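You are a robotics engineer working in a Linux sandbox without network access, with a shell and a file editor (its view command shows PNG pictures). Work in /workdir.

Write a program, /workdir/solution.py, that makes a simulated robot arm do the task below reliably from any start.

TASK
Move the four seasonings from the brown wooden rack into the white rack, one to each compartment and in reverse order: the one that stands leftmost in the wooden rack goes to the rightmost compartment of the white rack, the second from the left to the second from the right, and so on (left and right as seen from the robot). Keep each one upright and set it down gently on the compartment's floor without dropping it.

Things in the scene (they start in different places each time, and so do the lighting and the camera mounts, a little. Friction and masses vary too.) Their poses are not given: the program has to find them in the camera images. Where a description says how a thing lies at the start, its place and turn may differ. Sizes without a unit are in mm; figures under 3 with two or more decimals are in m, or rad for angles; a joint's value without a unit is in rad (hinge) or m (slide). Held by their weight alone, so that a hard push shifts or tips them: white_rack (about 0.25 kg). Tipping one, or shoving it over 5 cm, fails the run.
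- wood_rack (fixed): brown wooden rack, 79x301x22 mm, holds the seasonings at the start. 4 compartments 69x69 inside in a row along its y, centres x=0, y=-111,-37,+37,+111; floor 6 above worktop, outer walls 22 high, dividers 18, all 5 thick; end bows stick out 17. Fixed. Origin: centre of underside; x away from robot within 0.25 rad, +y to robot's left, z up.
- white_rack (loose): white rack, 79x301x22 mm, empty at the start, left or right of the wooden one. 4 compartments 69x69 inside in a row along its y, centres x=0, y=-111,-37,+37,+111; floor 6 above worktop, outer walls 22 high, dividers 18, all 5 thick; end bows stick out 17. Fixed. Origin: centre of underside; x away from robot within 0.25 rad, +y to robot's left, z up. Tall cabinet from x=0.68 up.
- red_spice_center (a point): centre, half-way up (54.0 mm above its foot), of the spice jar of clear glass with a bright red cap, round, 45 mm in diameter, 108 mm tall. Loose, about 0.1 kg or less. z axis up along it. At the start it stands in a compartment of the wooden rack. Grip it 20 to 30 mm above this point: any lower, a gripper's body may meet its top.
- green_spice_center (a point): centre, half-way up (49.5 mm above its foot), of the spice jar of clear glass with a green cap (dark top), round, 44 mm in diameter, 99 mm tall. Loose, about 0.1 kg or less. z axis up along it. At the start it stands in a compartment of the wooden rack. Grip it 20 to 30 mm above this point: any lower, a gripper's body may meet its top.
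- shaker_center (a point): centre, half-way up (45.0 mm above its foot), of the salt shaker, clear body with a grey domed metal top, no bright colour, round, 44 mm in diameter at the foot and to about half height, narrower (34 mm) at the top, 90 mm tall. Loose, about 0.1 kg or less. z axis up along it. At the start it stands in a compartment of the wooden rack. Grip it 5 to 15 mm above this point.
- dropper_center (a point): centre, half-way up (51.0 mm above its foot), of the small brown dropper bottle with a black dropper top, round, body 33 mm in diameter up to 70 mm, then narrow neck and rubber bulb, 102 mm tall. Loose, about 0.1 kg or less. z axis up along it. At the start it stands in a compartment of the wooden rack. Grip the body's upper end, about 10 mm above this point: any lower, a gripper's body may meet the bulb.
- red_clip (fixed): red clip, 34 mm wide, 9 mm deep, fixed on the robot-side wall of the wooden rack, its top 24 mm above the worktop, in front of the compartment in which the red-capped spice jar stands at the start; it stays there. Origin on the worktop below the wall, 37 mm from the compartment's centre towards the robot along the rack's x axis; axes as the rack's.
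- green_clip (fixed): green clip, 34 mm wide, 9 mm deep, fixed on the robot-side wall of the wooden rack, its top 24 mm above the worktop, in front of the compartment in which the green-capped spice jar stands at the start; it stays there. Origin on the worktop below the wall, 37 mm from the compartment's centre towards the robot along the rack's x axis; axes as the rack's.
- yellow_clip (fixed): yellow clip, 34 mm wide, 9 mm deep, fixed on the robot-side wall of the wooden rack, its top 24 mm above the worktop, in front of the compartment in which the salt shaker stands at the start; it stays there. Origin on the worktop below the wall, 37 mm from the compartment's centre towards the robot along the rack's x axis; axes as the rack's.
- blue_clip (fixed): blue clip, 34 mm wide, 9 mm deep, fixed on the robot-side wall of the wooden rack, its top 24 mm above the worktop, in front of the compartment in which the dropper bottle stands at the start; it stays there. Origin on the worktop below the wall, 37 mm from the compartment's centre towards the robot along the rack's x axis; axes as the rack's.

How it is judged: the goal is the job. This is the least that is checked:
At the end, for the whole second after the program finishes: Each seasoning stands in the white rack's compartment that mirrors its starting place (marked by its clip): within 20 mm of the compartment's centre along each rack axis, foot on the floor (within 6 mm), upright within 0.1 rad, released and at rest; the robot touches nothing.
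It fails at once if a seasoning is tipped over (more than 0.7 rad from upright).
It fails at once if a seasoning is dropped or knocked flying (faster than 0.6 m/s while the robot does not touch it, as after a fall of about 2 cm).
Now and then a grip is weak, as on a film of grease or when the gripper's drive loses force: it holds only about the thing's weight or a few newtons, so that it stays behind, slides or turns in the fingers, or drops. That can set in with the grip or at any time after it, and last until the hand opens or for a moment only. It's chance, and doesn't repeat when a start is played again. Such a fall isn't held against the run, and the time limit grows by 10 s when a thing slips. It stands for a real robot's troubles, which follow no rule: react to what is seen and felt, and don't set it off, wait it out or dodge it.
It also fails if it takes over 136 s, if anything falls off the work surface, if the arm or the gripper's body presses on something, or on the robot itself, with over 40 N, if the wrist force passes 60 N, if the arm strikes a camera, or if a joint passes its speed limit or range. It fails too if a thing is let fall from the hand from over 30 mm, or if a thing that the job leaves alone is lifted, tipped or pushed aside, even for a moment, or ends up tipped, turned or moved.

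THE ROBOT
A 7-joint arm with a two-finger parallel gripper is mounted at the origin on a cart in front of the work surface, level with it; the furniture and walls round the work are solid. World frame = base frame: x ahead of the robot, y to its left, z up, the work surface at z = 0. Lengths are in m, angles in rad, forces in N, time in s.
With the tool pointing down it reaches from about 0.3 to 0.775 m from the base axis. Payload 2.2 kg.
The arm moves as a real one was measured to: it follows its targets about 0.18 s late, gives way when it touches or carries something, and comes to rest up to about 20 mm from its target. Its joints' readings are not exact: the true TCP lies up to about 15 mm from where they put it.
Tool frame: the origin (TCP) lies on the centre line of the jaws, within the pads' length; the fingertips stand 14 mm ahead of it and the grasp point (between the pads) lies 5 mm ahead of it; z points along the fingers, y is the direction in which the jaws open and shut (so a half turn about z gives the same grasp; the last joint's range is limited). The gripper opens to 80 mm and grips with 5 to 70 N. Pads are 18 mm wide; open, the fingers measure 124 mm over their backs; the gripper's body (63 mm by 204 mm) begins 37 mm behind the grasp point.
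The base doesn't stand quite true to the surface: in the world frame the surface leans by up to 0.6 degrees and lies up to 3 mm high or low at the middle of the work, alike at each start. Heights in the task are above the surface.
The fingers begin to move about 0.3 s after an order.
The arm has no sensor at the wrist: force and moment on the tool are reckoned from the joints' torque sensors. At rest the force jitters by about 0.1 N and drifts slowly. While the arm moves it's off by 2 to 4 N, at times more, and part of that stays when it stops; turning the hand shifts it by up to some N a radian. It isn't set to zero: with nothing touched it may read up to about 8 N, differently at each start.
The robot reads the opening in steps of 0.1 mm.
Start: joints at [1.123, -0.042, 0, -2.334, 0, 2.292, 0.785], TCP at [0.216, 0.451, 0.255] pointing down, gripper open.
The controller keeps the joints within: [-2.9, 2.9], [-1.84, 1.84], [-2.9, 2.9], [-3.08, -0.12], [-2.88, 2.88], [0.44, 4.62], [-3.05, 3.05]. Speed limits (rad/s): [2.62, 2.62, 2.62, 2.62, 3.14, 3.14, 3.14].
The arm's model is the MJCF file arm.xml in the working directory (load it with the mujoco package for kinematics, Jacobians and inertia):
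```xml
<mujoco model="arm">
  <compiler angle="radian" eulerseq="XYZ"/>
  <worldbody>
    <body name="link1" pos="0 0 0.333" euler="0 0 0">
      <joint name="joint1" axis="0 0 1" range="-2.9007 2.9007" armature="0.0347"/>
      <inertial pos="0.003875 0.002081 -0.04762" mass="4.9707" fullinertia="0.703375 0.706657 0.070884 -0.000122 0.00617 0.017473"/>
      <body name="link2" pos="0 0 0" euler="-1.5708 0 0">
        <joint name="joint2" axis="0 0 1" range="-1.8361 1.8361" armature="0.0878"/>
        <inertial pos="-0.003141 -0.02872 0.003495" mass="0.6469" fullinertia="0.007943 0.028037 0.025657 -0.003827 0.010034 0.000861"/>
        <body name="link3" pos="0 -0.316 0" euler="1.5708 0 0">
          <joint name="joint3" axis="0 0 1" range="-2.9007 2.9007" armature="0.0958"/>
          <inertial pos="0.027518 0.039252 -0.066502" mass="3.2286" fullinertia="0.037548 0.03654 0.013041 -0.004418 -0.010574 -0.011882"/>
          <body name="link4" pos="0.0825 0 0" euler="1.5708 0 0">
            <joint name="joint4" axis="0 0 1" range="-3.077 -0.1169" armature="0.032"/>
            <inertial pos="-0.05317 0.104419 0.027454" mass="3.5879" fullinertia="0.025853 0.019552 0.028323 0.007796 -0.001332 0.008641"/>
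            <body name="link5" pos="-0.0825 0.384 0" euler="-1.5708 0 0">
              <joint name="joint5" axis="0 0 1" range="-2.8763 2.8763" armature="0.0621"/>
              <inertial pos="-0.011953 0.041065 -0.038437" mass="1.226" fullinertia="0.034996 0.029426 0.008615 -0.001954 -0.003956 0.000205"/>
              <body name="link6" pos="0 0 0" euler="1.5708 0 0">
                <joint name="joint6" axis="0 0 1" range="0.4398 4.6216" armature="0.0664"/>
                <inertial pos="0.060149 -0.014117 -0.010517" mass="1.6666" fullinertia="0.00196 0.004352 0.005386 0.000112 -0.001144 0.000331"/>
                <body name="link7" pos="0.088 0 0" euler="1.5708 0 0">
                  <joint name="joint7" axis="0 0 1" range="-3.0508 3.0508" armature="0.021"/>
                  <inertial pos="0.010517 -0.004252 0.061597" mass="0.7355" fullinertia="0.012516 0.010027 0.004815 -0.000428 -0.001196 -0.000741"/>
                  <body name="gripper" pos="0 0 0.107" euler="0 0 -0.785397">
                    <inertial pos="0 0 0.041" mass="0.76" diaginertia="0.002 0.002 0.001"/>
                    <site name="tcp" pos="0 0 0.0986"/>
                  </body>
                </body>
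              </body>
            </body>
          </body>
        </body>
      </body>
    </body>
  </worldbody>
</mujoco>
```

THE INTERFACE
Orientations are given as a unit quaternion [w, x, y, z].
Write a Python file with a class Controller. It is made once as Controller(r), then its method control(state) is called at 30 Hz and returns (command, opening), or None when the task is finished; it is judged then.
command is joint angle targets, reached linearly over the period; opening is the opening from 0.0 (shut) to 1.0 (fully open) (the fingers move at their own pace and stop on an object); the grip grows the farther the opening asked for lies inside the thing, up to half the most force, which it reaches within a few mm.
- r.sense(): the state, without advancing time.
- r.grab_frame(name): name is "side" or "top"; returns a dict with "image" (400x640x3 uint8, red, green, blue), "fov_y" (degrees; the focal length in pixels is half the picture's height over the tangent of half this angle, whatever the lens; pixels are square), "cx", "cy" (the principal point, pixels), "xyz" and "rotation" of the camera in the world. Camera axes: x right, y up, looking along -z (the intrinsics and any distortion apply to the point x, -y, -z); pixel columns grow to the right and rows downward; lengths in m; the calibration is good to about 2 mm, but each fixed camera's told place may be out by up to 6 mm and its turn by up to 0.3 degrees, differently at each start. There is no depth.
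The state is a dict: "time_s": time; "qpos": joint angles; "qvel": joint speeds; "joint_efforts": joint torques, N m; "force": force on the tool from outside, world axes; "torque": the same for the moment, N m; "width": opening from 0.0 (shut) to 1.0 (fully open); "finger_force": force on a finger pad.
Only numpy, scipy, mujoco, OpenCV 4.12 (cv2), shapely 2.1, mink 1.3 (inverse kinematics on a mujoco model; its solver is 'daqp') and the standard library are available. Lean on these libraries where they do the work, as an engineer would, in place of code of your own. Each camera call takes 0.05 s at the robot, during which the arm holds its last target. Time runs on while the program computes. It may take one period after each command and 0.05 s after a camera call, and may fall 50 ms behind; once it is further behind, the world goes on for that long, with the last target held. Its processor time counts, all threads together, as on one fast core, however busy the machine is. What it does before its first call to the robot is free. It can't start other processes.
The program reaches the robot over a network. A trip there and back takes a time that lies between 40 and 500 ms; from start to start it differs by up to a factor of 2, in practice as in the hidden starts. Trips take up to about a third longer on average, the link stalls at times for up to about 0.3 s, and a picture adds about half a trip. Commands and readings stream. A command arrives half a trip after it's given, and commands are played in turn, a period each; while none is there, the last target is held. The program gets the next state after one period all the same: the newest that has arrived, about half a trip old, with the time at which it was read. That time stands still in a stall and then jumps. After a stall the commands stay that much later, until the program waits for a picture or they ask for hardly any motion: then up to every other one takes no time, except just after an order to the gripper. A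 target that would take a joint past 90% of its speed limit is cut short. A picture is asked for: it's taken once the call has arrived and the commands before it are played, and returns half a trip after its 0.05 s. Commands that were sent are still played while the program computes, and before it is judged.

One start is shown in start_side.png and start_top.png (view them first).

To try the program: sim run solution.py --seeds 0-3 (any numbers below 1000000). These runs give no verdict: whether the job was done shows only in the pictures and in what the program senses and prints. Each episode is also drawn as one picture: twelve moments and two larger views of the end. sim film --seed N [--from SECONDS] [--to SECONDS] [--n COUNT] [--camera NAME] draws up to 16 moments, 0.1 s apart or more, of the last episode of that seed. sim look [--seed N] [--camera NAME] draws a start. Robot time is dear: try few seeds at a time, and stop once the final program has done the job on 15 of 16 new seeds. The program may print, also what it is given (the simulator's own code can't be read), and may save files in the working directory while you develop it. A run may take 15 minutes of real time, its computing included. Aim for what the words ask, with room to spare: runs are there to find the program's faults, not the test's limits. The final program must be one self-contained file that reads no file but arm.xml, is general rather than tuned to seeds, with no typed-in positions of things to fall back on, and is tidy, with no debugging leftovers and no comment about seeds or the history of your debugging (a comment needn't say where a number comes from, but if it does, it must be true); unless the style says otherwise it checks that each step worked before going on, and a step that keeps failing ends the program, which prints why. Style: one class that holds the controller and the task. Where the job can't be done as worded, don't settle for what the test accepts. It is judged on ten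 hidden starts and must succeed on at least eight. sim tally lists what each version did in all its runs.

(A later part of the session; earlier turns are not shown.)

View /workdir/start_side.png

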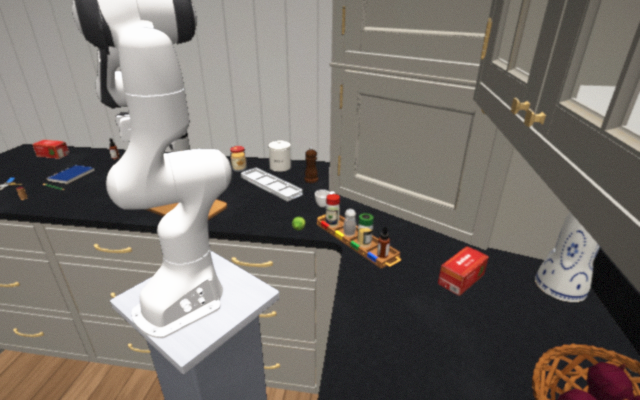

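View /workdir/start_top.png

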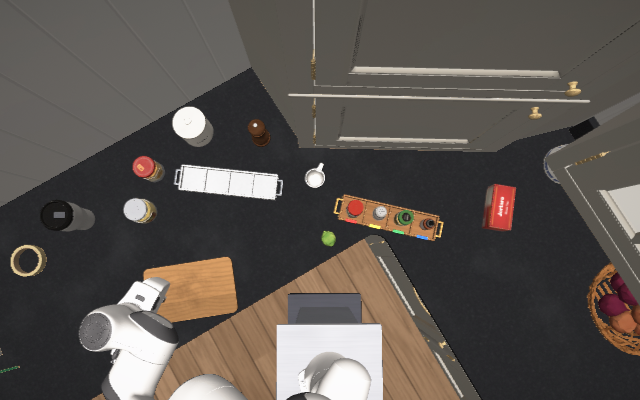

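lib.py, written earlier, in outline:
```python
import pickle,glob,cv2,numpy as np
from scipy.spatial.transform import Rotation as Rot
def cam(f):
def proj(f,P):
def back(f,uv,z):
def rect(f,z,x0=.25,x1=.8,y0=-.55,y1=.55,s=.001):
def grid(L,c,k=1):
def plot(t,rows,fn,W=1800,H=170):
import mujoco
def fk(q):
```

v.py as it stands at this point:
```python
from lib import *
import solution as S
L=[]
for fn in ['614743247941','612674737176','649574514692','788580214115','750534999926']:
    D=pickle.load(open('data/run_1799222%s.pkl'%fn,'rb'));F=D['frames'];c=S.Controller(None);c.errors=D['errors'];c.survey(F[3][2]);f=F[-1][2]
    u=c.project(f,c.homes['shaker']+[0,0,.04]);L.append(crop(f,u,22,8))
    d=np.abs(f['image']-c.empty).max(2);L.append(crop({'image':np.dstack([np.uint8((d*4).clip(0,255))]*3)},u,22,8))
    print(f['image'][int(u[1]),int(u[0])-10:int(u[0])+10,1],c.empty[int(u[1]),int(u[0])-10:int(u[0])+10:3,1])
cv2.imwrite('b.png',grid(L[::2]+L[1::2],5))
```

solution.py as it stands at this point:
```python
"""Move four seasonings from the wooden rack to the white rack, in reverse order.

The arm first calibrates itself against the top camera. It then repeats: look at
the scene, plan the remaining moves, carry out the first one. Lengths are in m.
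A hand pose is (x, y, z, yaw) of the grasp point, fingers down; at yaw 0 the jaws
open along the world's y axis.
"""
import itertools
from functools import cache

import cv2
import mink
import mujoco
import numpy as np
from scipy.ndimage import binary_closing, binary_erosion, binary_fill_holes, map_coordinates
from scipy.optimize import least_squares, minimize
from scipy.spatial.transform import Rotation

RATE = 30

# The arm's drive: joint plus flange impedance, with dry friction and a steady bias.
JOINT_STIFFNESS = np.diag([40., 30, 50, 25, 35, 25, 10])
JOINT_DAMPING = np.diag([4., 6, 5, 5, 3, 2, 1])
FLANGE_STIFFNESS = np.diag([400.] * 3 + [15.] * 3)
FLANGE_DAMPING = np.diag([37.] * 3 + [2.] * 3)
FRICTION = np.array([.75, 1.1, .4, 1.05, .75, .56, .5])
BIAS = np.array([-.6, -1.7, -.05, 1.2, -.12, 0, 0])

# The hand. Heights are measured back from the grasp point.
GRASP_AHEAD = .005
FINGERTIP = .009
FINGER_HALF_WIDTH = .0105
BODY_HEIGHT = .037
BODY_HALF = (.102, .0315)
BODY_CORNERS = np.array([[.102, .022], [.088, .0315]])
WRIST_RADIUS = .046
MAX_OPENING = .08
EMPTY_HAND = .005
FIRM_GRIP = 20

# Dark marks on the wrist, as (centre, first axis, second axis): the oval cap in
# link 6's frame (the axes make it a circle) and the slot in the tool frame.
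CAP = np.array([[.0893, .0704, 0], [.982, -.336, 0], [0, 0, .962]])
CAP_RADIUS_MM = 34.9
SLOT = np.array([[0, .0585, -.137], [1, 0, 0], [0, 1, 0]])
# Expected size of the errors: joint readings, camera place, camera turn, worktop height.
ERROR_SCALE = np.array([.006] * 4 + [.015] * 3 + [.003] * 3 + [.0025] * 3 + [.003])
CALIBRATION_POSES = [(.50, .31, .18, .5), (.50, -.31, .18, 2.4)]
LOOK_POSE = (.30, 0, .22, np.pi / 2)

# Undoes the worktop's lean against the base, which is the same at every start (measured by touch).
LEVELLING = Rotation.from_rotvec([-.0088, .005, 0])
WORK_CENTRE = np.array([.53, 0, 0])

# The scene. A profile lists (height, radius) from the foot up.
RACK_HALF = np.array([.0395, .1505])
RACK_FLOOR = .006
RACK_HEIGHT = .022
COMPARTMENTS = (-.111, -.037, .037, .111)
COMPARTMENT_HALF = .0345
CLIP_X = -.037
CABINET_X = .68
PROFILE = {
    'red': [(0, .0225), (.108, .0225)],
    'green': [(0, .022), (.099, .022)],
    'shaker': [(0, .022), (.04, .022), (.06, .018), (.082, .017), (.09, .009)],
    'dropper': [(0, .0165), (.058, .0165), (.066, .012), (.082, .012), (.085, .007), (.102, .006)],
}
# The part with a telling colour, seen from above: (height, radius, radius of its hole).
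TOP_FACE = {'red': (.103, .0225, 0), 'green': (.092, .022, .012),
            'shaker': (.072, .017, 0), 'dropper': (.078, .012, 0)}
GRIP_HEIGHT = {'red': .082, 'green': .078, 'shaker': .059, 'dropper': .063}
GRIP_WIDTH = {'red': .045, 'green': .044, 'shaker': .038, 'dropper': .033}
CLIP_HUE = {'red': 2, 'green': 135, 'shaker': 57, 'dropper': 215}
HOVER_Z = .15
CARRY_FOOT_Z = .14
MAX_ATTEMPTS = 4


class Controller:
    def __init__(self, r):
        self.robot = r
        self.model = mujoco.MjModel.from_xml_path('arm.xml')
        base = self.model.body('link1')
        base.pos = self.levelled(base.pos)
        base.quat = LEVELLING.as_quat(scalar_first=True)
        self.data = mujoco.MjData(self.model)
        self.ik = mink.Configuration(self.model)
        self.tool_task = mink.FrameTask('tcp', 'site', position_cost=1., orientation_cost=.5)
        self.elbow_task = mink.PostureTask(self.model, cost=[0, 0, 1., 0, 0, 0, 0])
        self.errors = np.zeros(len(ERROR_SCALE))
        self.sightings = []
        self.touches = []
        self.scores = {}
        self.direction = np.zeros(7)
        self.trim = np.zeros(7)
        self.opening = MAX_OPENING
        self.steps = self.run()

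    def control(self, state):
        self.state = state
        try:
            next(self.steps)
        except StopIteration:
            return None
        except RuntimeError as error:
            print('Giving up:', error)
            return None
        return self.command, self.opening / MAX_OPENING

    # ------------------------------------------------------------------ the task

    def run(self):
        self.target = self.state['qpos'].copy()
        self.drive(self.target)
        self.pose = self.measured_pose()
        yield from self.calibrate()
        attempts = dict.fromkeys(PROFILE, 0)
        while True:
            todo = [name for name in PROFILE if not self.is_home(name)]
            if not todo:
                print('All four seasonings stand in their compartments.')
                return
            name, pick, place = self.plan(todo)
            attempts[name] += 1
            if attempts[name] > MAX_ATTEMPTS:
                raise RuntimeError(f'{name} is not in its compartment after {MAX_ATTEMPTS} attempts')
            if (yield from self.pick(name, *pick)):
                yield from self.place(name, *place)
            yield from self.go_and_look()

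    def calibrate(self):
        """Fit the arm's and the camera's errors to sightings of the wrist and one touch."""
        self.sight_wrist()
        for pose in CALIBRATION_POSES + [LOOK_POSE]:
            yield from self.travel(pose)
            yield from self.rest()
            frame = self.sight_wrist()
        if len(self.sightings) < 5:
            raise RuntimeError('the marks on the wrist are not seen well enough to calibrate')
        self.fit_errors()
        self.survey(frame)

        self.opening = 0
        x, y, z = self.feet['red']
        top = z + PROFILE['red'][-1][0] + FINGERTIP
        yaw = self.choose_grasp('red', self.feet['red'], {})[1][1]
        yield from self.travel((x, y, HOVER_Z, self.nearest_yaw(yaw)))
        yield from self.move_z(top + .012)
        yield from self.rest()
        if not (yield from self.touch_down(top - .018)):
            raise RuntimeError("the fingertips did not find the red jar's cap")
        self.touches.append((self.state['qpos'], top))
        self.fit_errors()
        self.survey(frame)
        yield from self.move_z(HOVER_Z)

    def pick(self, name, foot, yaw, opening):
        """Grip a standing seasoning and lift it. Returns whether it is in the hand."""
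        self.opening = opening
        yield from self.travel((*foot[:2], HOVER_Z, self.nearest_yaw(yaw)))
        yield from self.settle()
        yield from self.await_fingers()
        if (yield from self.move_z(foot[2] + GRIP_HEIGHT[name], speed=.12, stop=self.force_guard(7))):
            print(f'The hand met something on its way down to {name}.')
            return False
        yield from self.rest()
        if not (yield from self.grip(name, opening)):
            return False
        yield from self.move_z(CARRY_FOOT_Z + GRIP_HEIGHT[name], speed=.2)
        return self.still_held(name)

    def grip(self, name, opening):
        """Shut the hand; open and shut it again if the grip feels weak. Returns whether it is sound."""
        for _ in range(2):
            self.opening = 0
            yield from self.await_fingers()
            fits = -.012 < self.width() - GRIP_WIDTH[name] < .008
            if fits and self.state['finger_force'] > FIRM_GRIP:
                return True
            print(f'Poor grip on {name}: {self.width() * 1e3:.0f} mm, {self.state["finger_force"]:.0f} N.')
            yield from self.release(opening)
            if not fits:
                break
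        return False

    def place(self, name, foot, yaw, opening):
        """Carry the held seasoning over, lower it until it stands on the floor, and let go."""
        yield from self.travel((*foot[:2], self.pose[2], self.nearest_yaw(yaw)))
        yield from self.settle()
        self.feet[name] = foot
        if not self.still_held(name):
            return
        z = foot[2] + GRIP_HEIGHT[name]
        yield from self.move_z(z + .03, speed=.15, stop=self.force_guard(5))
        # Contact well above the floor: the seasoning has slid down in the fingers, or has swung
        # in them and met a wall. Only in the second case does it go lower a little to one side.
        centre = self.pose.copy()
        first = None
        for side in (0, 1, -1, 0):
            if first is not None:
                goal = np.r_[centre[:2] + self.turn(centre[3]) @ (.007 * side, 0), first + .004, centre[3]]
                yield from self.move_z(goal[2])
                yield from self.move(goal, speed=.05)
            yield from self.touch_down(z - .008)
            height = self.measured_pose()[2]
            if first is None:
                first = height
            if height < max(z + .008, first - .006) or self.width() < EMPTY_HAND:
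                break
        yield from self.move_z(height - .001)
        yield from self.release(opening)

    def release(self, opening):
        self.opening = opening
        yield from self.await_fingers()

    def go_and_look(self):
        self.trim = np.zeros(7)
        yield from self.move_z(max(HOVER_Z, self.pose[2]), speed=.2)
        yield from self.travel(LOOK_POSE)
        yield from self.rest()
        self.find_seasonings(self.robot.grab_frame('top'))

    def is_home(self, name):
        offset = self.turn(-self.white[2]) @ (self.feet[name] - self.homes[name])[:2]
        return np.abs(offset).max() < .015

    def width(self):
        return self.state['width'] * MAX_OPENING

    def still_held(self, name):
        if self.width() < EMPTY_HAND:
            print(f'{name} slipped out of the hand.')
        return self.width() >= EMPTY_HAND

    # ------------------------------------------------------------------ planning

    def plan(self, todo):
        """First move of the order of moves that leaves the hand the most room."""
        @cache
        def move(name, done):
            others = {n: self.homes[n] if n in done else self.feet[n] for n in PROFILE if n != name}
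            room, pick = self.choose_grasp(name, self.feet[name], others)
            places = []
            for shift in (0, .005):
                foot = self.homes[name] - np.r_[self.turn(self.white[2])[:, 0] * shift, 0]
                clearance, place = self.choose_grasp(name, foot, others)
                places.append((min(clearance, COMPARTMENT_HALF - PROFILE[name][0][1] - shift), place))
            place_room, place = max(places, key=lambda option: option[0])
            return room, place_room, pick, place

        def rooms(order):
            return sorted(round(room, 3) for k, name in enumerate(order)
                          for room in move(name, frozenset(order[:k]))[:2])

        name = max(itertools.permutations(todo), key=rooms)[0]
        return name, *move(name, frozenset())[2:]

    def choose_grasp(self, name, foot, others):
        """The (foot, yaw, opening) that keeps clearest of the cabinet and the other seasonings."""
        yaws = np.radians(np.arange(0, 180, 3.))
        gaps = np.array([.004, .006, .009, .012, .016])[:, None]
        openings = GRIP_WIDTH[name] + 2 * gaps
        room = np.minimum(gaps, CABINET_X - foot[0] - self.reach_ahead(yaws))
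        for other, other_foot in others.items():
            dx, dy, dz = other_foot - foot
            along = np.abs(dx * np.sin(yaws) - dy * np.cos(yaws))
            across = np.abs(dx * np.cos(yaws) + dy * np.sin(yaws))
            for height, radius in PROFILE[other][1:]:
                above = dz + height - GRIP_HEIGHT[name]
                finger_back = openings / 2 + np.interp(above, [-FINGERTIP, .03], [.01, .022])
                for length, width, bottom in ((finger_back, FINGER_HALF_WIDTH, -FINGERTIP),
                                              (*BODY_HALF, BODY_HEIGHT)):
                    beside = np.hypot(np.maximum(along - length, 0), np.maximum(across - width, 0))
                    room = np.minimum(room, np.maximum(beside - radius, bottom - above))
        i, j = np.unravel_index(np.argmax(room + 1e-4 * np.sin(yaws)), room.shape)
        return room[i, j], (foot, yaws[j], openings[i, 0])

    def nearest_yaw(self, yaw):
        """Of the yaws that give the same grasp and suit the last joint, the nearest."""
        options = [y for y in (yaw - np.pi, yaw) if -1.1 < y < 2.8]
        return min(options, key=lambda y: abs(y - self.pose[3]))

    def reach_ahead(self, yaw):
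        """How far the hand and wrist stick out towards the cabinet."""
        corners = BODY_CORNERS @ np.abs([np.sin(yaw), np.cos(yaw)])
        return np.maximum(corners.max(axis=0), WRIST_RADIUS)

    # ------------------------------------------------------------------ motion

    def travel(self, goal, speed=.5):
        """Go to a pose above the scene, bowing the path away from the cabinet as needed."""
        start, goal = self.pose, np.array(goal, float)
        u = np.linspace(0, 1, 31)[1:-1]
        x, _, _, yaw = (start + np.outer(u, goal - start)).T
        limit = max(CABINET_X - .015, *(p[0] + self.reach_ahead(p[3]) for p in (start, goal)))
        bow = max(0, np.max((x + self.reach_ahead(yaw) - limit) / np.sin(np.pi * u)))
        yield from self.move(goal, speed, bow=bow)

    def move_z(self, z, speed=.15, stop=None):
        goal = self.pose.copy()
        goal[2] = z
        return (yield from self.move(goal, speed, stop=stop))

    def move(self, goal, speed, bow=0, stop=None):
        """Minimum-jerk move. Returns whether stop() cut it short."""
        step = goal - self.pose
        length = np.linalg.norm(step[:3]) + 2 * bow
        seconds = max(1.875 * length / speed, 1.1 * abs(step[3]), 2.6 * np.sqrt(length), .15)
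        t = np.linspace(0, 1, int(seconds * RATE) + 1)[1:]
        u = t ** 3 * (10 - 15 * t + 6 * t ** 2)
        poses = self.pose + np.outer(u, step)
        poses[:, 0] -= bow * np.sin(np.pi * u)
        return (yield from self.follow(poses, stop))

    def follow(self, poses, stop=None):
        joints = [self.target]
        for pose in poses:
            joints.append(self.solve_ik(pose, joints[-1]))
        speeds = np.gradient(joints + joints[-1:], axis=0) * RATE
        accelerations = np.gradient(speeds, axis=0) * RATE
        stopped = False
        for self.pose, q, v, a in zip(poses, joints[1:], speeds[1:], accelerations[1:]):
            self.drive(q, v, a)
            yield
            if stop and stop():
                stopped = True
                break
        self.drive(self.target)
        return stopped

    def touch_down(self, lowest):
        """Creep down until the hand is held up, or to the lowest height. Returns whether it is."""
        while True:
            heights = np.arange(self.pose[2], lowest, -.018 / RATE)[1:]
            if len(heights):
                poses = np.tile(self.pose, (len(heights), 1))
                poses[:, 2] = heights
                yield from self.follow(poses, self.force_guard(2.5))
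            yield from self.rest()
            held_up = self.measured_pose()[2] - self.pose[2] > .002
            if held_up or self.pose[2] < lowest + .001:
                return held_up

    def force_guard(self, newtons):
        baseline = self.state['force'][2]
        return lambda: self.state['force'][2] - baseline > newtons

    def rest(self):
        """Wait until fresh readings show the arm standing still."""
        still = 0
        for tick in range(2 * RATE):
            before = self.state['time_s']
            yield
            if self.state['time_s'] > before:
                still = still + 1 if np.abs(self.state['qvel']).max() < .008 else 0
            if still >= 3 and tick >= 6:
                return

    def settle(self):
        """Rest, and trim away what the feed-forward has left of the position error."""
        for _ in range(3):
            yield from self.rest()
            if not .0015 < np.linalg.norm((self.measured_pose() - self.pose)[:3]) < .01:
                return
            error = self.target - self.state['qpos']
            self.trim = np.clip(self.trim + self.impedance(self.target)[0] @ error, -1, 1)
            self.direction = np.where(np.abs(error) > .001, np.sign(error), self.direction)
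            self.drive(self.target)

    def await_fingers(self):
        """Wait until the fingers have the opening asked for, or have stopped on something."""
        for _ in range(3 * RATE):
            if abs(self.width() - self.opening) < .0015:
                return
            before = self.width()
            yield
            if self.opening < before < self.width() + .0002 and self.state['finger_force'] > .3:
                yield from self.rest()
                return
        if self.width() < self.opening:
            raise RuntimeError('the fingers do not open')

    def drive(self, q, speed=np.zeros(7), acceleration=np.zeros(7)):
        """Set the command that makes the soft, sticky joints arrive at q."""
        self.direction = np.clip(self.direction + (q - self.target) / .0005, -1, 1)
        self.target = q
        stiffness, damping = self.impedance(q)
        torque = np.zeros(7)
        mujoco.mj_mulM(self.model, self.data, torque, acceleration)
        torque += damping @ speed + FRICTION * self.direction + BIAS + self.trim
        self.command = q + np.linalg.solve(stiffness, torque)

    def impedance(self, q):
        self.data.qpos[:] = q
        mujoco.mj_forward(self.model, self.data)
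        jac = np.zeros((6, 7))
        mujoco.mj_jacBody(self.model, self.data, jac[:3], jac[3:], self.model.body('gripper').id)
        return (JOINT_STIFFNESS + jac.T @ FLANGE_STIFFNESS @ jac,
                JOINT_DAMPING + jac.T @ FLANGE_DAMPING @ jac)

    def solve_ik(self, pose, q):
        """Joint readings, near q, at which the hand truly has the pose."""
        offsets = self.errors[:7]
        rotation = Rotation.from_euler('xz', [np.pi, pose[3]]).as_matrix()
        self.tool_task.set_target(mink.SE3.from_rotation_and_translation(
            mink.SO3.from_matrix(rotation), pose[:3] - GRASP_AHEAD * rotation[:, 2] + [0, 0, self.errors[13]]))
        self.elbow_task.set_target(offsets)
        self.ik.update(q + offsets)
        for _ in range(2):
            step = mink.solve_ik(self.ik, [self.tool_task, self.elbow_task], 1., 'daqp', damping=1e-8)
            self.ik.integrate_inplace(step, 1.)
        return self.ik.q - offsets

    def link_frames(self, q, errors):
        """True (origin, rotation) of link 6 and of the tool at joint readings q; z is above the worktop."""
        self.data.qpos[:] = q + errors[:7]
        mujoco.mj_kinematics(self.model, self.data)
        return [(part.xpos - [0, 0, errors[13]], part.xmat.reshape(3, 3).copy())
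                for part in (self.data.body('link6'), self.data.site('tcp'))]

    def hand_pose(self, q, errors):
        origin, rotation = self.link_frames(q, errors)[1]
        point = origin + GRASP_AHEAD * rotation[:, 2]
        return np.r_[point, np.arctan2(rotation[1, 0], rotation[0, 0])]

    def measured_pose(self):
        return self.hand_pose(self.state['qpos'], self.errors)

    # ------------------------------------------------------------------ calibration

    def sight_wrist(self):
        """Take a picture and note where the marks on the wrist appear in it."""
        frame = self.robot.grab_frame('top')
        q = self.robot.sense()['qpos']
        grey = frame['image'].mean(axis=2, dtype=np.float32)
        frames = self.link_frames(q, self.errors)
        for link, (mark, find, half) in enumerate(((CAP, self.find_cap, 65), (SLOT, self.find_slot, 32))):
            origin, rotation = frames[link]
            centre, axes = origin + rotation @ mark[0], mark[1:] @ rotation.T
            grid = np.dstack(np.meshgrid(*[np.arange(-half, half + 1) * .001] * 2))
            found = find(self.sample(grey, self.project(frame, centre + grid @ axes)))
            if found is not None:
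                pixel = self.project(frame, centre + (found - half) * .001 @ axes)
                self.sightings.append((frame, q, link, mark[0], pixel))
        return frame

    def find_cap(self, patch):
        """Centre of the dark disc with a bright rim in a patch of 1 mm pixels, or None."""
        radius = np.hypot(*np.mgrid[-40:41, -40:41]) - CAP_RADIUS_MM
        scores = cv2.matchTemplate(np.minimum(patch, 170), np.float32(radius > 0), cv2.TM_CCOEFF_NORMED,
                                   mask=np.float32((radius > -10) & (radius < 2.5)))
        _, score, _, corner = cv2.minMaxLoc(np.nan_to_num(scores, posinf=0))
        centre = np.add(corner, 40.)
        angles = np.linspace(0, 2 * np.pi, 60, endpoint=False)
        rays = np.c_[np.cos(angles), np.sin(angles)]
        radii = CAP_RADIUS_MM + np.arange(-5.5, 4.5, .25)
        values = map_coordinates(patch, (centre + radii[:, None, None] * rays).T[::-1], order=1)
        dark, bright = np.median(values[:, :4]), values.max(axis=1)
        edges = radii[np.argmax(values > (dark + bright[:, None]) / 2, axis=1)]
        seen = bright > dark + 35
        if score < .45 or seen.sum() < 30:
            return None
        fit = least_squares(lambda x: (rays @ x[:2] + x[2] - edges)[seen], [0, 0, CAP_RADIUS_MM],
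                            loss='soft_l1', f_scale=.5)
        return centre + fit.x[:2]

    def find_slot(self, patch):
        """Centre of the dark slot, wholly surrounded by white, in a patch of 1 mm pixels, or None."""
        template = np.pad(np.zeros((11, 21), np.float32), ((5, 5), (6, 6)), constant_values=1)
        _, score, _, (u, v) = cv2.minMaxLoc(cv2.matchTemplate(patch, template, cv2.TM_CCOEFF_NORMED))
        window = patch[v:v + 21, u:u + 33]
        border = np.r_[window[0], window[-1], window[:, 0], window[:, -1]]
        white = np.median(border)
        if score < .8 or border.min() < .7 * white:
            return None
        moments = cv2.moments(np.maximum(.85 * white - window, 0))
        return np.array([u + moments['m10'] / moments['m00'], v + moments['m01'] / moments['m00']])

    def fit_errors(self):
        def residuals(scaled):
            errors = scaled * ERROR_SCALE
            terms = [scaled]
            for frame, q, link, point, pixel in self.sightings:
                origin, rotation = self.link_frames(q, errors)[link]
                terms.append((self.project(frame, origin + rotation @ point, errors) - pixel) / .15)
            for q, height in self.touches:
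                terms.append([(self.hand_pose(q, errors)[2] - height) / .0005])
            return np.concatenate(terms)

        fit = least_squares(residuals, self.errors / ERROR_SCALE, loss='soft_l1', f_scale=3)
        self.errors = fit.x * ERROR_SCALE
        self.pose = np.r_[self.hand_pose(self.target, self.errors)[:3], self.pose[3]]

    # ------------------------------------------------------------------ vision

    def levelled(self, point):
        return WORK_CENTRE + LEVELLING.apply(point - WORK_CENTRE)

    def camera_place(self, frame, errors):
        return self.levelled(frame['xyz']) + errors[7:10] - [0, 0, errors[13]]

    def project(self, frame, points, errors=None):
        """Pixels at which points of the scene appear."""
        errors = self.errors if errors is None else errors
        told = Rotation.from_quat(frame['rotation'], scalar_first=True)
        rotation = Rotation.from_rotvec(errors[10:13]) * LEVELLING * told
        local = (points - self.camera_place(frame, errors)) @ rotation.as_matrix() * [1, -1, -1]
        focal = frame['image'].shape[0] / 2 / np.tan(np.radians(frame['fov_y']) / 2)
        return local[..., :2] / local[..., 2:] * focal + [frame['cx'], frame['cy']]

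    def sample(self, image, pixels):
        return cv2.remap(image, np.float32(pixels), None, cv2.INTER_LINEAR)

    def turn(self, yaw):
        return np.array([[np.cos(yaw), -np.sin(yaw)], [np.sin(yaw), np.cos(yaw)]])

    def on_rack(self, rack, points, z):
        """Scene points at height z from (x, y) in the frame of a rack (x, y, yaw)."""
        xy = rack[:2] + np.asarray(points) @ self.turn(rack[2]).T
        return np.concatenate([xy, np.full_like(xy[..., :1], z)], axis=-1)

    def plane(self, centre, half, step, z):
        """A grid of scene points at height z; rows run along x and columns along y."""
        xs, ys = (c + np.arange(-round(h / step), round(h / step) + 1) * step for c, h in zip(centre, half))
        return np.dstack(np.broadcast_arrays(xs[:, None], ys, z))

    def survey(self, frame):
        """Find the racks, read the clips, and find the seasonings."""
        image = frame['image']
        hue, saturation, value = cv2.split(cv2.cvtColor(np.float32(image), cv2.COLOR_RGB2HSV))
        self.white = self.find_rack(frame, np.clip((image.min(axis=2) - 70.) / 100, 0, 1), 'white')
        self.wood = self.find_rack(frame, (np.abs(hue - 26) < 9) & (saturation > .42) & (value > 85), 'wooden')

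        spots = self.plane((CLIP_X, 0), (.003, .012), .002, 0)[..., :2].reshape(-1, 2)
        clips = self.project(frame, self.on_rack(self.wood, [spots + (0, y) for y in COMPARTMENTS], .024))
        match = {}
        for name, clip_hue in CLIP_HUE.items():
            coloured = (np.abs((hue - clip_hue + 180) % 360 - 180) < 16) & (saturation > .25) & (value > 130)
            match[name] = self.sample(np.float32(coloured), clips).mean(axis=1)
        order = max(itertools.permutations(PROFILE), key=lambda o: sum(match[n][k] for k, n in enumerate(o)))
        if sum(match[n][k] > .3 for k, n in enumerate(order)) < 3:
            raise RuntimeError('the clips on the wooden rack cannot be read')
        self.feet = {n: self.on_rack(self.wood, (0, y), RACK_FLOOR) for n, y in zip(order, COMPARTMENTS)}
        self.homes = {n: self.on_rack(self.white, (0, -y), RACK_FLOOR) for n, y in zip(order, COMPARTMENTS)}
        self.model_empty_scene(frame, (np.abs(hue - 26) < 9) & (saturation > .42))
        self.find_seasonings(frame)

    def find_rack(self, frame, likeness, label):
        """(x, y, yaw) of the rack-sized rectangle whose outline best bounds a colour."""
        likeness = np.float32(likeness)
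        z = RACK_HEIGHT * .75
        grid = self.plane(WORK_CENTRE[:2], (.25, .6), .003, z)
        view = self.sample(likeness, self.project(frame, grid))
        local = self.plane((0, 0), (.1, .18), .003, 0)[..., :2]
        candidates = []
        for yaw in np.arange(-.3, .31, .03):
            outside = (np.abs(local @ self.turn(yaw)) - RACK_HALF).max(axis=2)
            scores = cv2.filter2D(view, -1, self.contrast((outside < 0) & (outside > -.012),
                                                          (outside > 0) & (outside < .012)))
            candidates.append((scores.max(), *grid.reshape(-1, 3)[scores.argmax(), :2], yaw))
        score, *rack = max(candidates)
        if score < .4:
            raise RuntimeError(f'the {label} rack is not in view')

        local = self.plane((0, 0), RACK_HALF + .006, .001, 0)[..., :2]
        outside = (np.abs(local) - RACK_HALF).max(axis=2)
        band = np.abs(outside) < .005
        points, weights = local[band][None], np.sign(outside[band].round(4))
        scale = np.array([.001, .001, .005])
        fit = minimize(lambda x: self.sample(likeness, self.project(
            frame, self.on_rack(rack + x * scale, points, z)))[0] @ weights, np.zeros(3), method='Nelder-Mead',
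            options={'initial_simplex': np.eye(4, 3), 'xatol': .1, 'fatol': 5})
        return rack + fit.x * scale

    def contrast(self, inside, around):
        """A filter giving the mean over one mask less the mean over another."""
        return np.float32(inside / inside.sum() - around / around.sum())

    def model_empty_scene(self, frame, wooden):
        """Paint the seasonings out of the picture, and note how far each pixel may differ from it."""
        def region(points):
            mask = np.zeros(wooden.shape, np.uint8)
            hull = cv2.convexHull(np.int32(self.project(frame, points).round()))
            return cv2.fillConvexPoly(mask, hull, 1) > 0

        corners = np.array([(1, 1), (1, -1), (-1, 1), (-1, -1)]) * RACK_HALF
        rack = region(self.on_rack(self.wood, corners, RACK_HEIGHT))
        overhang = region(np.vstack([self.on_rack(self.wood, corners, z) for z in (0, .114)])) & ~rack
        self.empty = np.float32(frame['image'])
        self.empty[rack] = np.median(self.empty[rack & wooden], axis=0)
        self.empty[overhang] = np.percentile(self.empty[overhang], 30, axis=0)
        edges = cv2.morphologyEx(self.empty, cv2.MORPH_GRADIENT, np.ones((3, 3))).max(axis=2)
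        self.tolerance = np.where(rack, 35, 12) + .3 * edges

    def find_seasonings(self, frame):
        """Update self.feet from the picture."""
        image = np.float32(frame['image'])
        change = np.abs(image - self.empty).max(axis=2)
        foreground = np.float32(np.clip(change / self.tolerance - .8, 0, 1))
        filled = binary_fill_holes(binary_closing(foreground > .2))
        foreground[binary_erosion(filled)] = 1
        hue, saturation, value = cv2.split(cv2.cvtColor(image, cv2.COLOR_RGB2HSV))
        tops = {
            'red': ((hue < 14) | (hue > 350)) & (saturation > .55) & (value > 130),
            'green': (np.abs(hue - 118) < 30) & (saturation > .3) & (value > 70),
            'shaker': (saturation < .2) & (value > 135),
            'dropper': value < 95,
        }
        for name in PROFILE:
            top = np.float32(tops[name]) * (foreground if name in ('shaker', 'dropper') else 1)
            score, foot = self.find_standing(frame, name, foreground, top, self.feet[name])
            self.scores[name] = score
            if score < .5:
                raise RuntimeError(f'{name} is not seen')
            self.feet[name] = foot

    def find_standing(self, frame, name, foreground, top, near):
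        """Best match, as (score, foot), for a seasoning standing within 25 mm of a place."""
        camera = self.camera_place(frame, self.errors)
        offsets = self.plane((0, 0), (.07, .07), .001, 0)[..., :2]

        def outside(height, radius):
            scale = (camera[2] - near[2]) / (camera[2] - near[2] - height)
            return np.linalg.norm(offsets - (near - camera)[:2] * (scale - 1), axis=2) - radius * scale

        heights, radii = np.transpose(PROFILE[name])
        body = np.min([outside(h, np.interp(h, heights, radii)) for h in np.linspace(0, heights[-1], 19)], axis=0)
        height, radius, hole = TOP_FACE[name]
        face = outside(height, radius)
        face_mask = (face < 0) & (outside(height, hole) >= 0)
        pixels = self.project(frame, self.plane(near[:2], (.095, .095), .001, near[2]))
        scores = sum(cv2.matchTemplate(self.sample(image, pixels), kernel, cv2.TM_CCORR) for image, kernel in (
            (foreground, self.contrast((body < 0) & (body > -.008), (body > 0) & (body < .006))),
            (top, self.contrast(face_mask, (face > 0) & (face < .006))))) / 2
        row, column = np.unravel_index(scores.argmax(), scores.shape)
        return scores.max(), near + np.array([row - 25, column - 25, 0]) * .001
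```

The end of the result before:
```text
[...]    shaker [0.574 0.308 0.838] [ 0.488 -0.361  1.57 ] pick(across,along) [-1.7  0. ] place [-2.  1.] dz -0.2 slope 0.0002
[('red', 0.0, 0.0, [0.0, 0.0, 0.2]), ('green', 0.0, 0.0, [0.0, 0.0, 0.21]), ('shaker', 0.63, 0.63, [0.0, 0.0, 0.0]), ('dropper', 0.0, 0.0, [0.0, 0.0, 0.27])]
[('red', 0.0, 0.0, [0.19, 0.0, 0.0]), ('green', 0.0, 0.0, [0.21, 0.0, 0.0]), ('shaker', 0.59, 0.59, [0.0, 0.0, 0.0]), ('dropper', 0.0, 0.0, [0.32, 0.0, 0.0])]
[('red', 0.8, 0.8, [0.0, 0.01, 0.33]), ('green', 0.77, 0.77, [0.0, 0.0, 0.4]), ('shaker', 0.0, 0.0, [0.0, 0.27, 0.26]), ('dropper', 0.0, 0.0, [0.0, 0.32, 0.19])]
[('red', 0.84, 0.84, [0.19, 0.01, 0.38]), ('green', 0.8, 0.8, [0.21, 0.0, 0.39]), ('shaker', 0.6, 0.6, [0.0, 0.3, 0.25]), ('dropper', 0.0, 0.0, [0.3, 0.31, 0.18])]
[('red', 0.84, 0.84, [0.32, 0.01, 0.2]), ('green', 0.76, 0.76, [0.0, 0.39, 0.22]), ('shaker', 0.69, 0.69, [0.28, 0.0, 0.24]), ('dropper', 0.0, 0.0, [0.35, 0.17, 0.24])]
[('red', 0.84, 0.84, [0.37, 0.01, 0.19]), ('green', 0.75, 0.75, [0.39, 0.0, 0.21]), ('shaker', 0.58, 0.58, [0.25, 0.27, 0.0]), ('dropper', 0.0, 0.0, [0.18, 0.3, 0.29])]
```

```bash
cd /workdir; sed -i 's/if score < .5:/if score < .47:/' solution.py; cat solution.py devtail.py > dev.py; time sim run dev.py --seeds 10-13 > out.txt; grep -v " err " out.txt
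cat solution.py devtail.py > drop.py; cat >> drop.py <<'E'
    def place(s,name,foot,yaw,opening):
        g=s.travel((*foot[:2],s.pose[2],s.nearest_yaw(yaw)));y0=s.pose[1]
        for _ in g:
            if (s.pose[1]-y0)/(foot[1]-y0)>.03: s.opening=.06
            yield
        yield from s.go_and_look()
    def find_seasonings(s,f):
        try: super().find_seasonings(f)
        except RuntimeError: pass
    def run(s):
        s.target=s.state['qpos'].copy();s.drive(s.target);s.pose=s.measured_pose();yield from s.calibrate()
        todo=list(PROFILE)
        for k in range(2):
            n,a,b=s.plan(todo);todo.remove(n);yield from s.pick(n,*a);yield from s.place(n,*b)
E
sim run drop.py --seeds 0 | grep -v " err "
```

```text
seed 10: ran (72.43 s, 0.9 s of it while the program computed)
  peaks (forces smoothed over 0.04 s; joint_speed as a share of its limit): {'wrist_N': 5.94, 'joint_speed': 0.71}
  printed:
    6.8 see [('r', 0.75), ('g', 0.67), ('s', 0.52), ('d', 0.61)]
    11.1 touch True z-low 18.1 cmd 9.6 w 0.4 ff 2.8 gw 0.0
    11.1 see [('r', 0.75), ('g', 0.67), ('s', 0.52), ('d', 0.61)]
    11.8 plan red [([0.593, 0.188], 30, 77), ([0.491, -0.254], 90, 77)]
    22.6 touch True z-low 7.6 cmd 2.6 w 43.5 ff 35.0 gw 0.0
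    25.8 see [('r', 0.84, [-1.0, 4.0]), ('g', 0.68), ('s', 0.51), ('d', 0.59)]
    25.8 plan green [([0.578, 0.112], 42, 76), ([0.479, -0.181], 99, 76)]
    37.1 touch True z-low 7.8 cmd 4.4 w 42.0 ff 34.7 gw 0.0
    40.2 see [('r', 0.83, [-1.0, 4.0]), ('g', 0.73, [1.0, 2.0]), ('s', 0.51), ('d', 0.59)]
    40.2 plan shaker [([0.605, 0.259], 18, 70), ([0.504, -0.327], 90, 70)]
    53.3 touch True z-low 7.1 cmd 0.8 w 35.0 ff 34.7 gw 0.0
    56.9 see [('r', 0.84, [-1.0, 4.0]), ('g', 0.73, [1.0, 1.0]), ('s', 0.49, [-1.0, 1.0]), ('d', 0.59)]
    56.9 plan dropper [([0.568, 0.044], 54, 65), ([0.467, -0.109], 90, 65)]
    67.7 touch True z-low 8.1 cmd 5.0 w 30.3 ff 35.0 gw 0.0
    70.8 see [('r', 0.84, [-1.0, 4.0]), ('g', 0.73, [1.0, 1.0]), ('s', 0.48, [-1.0, 1.0]), ('d', 0.55, [2.0, 1.0])]
    All four seasonings stand in their compartments.
    /workdir/data/run_1799223472670110997.pkl
seed 11: ran (59.43 s, 0.75 s of it while the program computed)
  peaks (forces smoothed over 0.04 s; joint_speed as a share of its limit): {'wrist_N': 3.65, 'joint_speed': 0.72}
  printed:
    6.7 see [('r', 0.77), ('g', 0.6), ('s', 0.75), ('d', 0.66)]
    10.2 touch True z-low 19.2 cmd 16.8 w 0.4 ff 1.6 gw 0.0
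    10.2 see [('r', 0.77), ('g', 0.6), ('s', 0.75), ('d', 0.66)]
    10.9 plan red [([0.551, 0.219], 90, 77), ([0.541, -0.169], 90, 77)]
    21.6 touch True z-low 7.6 cmd 2.6 w 43.3 ff 35.0 gw 0.0
    24.8 see [('r', 0.82, [0.0, 2.0]), ('g', 0.6), ('s', 0.74), ('d', 0.65)]
    24.8 plan green [([0.587, 0.359], 33, 76), ([0.514, -0.315], 90, 76)]
    38.3 touch True z-low 7.7 cmd 2.0 w 41.8 ff 35.0 gw 0.0
    41.8 see [('r', 0.82, [0.0, 2.0]), ('g', 0.73, [-1.0, 2.0]), ('s', 0.73), ('d', 0.64)]
    41.8 plan shaker [([0.57, 0.289], 51, 70), ([0.527, -0.242], 90, 70)]
    54.4 touch True z-low 6.7 cmd 0.2 w 34.7 ff 34.8 gw 0.0
    57.9 see [('r', 0.82, [0.0, 2.0]), ('g', 0.74, [0.0, 1.0]), ('s', 0.46, [0.0, 0.0]), ('d', 0.64)]
    Giving up: shaker is not seen
    /workdir/data/run_1799223469737382215.pkl
seed 12: ran (73.37 s, 0.87 s of it while the program computed)
  peaks (forces smoothed over 0.04 s; joint_speed as a share of its limit): {'wrist_N': 3.88, 'joint_speed': 0.72}
  printed:
    6.5 see [('r', 0.7), ('g', 0.69), ('s', 0.64), ('d', 0.67)]
    10.3 touch True z-low 18.8 cmd 15.0 w 0.4 ff 1.6 gw 0.0
    10.3 see [('r', 0.7), ('g', 0.69), ('s', 0.64), ('d', 0.66)]
    10.9 plan red [([0.494, -0.26], 90, 77), ([0.503, 0.438], 90, 77)]
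    22.4 touch True z-low 9.2 cmd 3.8 w 43.1 ff 35.0 gw 0.0
    26.0 see [('r', 0.8, [1.0, -2.0]), ('g', 0.68), ('s', 0.64), ('d', 0.65)]
    26.0 plan green [([0.502, -0.184], 90, 76), ([0.489, 0.365], 90, 76)]
    38.7 touch True z-low 8.9 cmd 0.2 w 42.0 ff 34.9 gw 0.0
    42.3 see [('r', 0.79, [1.0, -2.0]), ('g', 0.76, [0.0, -5.0]), ('s', 0.64), ('d', 0.65)]
    42.3 plan shaker [([0.515, -0.117], 90, 70), ([0.474, 0.293], 78, 70)]
    54.0 touch True z-low 8.9 cmd 3.8 w 34.7 ff 34.8 gw 0.0
    57.5 see [('r', 0.79, [1.0, -2.0]), ('g', 0.77, [0.0, -4.0]), ('s', 0.6, [1.0, 2.0]), ('d', 0.65)]
    57.5 plan dropper [([0.523, -0.041], 90, 65), ([0.46, 0.22], 90, 65)]
    68.0 touch True z-low 8.7 cmd 5.0 w 30.3 ff 35.0 gw 0.0
    71.8 see [('r', 0.79, [1.0, -2.0]), ('g', 0.76, [0.0, -4.0]), ('s', 0.61, [1.0, 3.0]), ('d', 0.64, [0.0, -2.0])]
    All four seasonings stand in their compartments.
    /workdir/data/run_1799223463478585446.pkl
seed 13: ran (73.13 s, 0.81 s of it while the program computed)
  peaks (forces smoothed over 0.04 s; joint_speed as a share of its limit): {'wrist_N': 4.71, 'joint_speed': 0.71}
  printed:
    6.4 see [('r', 0.62), ('g', 0.66), ('s', 0.65), ('d', 0.66)]
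    10.1 touch True z-low 21.1 cmd 17.4 w 0.4 ff 1.6 gw 0.0
    10.1 see [('r', 0.62), ('g', 0.66), ('s', 0.65), ('d', 0.66)]
    10.7 plan red [([0.548, -0.344], 90, 77), ([0.558, 0.397], 90, 77)]
    22.8 touch True z-low 8.1 cmd 0.8 w 43.3 ff 35.0 gw 0.0
    26.5 see [('r', 0.82, [0.0, -4.0]), ('g', 0.66), ('s', 0.63), ('d', 0.66)]
    26.5 plan green [([0.559, -0.27], 90, 76), ([0.54, 0.325], 78, 76)]
    38.7 touch True z-low 8.2 cmd 3.2 w 42.0 ff 34.9 gw 0.0
    42.3 see [('r', 0.79, [0.0, -3.0]), ('g', 0.74, [0.0, -1.0]), ('s', 0.62), ('d', 0.64)]
    42.3 plan shaker [([0.568, -0.201], 54, 70), ([0.522, 0.254], 90, 70)]
    53.9 touch True z-low 8.2 cmd 5.6 w 34.7 ff 34.5 gw 0.0
    57.3 see [('r', 0.79, [0.0, -4.0]), ('g', 0.74, [-1.0, -1.0]), ('s', 0.64, [2.0, 0.0]), ('d', 0.64)]
    57.3 plan dropper [([0.581, -0.124], 39, 65), ([0.504, 0.182], 90, 65)]
    68.3 touch True z-low 7.9 cmd 2.6 w 30.3 ff 35.0 gw 0.0
    71.6 see [('r', 0.78, [0.0, -4.0]), ('g', 0.74, [0.0, -1.0]), ('s', 0.63, [2.0, 0.0]), ('d', 0.62, [-1.0, -1.0])]
    All four seasonings stand in their compartments.
    /workdir/data/run_1799223463386145027.pkl
seed 10 drawn, picture: /workdir/pics/film_37_10.png
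seed 11 drawn, picture: /workdir/pics/film_37_11.png
seed 12 drawn, picture: /workdir/pics/film_37_12.png
seed 13 drawn, picture: /workdir/pics/film_37_13.png
4 run
seed 0: ran (28.82 s, 0.53 s of it while the program computed)
  peaks (forces smoothed over 0.04 s; joint_speed as a share of its limit): {'wrist_N': 3.27, 'joint_speed': 0.71}
  printed:
    9.9 touch True z-low 19.2 cmd 15.6 w 0.4 ff 1.2 gw 0.0
    10.5 plan red [([0.515, 0.009], 90, 77), ([0.517, -0.165], 90, 77)]
    18.1 plan green [([0.546, 0.148], 90, 76), ([0.533, -0.312], 90, 76)]
    /workdir/data/run_1799223757780797981.pkl
seed 0 drawn, picture: /workdir/pics/film_38_0.png
1 run

real	5m8.915s
user	0m0.075s
sys	0m0.029s
```

```bash
cd /workdir; cat > v.py <<'E'
from lib import *
import solution as S
L=[];M=[]
for fn in ['472670110997','469737382215']:
    D=pickle.load(open('data/run_1799223%s.pkl'%fn,'rb'));F=D['frames'];c=S.Controller(None);c.errors=D['errors']
    o=c.find_standing;st={}
    def fs(fr,n,fg,top,near):
        st[n]=(fg,top);r=o(fr,n,fg,top,near);print(n,r[0],o(fr,n,fg,top*0,near)[0]*2);return 1,r[1]
    c.find_standing=fs;c.survey(F[3][2])
    for f,p in ((F[3][2],c.feet),(F[-1][2],c.homes)):
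        c.feet=dict(p);c.find_seasonings(f)
        u=c.project(f,p['shaker']+[0,0,.04]);L.append(crop(f,u,25,8))
        M.append(crop({'image':np.uint8(np.dstack([st['shaker'][0],st['shaker'][1],st['shaker'][1]])*255)},u,25,8))
cv2.imwrite('b.png',grid(L+M,4))
D=pickle.load(open('data/run_1799223757780797981.pkl','rb'))
cv2.imwrite('a.png',grid([f[2]['image'][110:260,200:500] for f in D['frames'][-2:]],1,4))
E
python v.py
```

View /workdir/b.png

View /workdir/a.png

```text
red 0.74869716 0.65784395
green 0.67155623 0.60549307
shaker 0.5233972 0.47640166
dropper 0.6051614 0.80650496
red 0.7472156 0.66185683
green 0.6749959 0.6078125
shaker 0.52810204 0.481736
dropper 0.60504997 0.8077487
red 0.83494425 0.81749046
green 0.7327248 0.79810584
shaker 0.48179197 0.5416856
dropper 0.55304694 0.8170469
red 0.76611423 0.652615
green 0.6046438 0.47456607
shaker 0.74895686 0.6707031
dropper 0.6598521 0.8217047
red 0.760567 0.64378995
green 0.6052289 0.47316456
shaker 0.74883425 0.67107725
dropper 0.6626679 0.8229382
red 0.8195376 0.7926647
green 0.7332672 0.74308085
shaker 0.4639193 0.52243596
dropper 5.396179e-17 1.110223e-16
```

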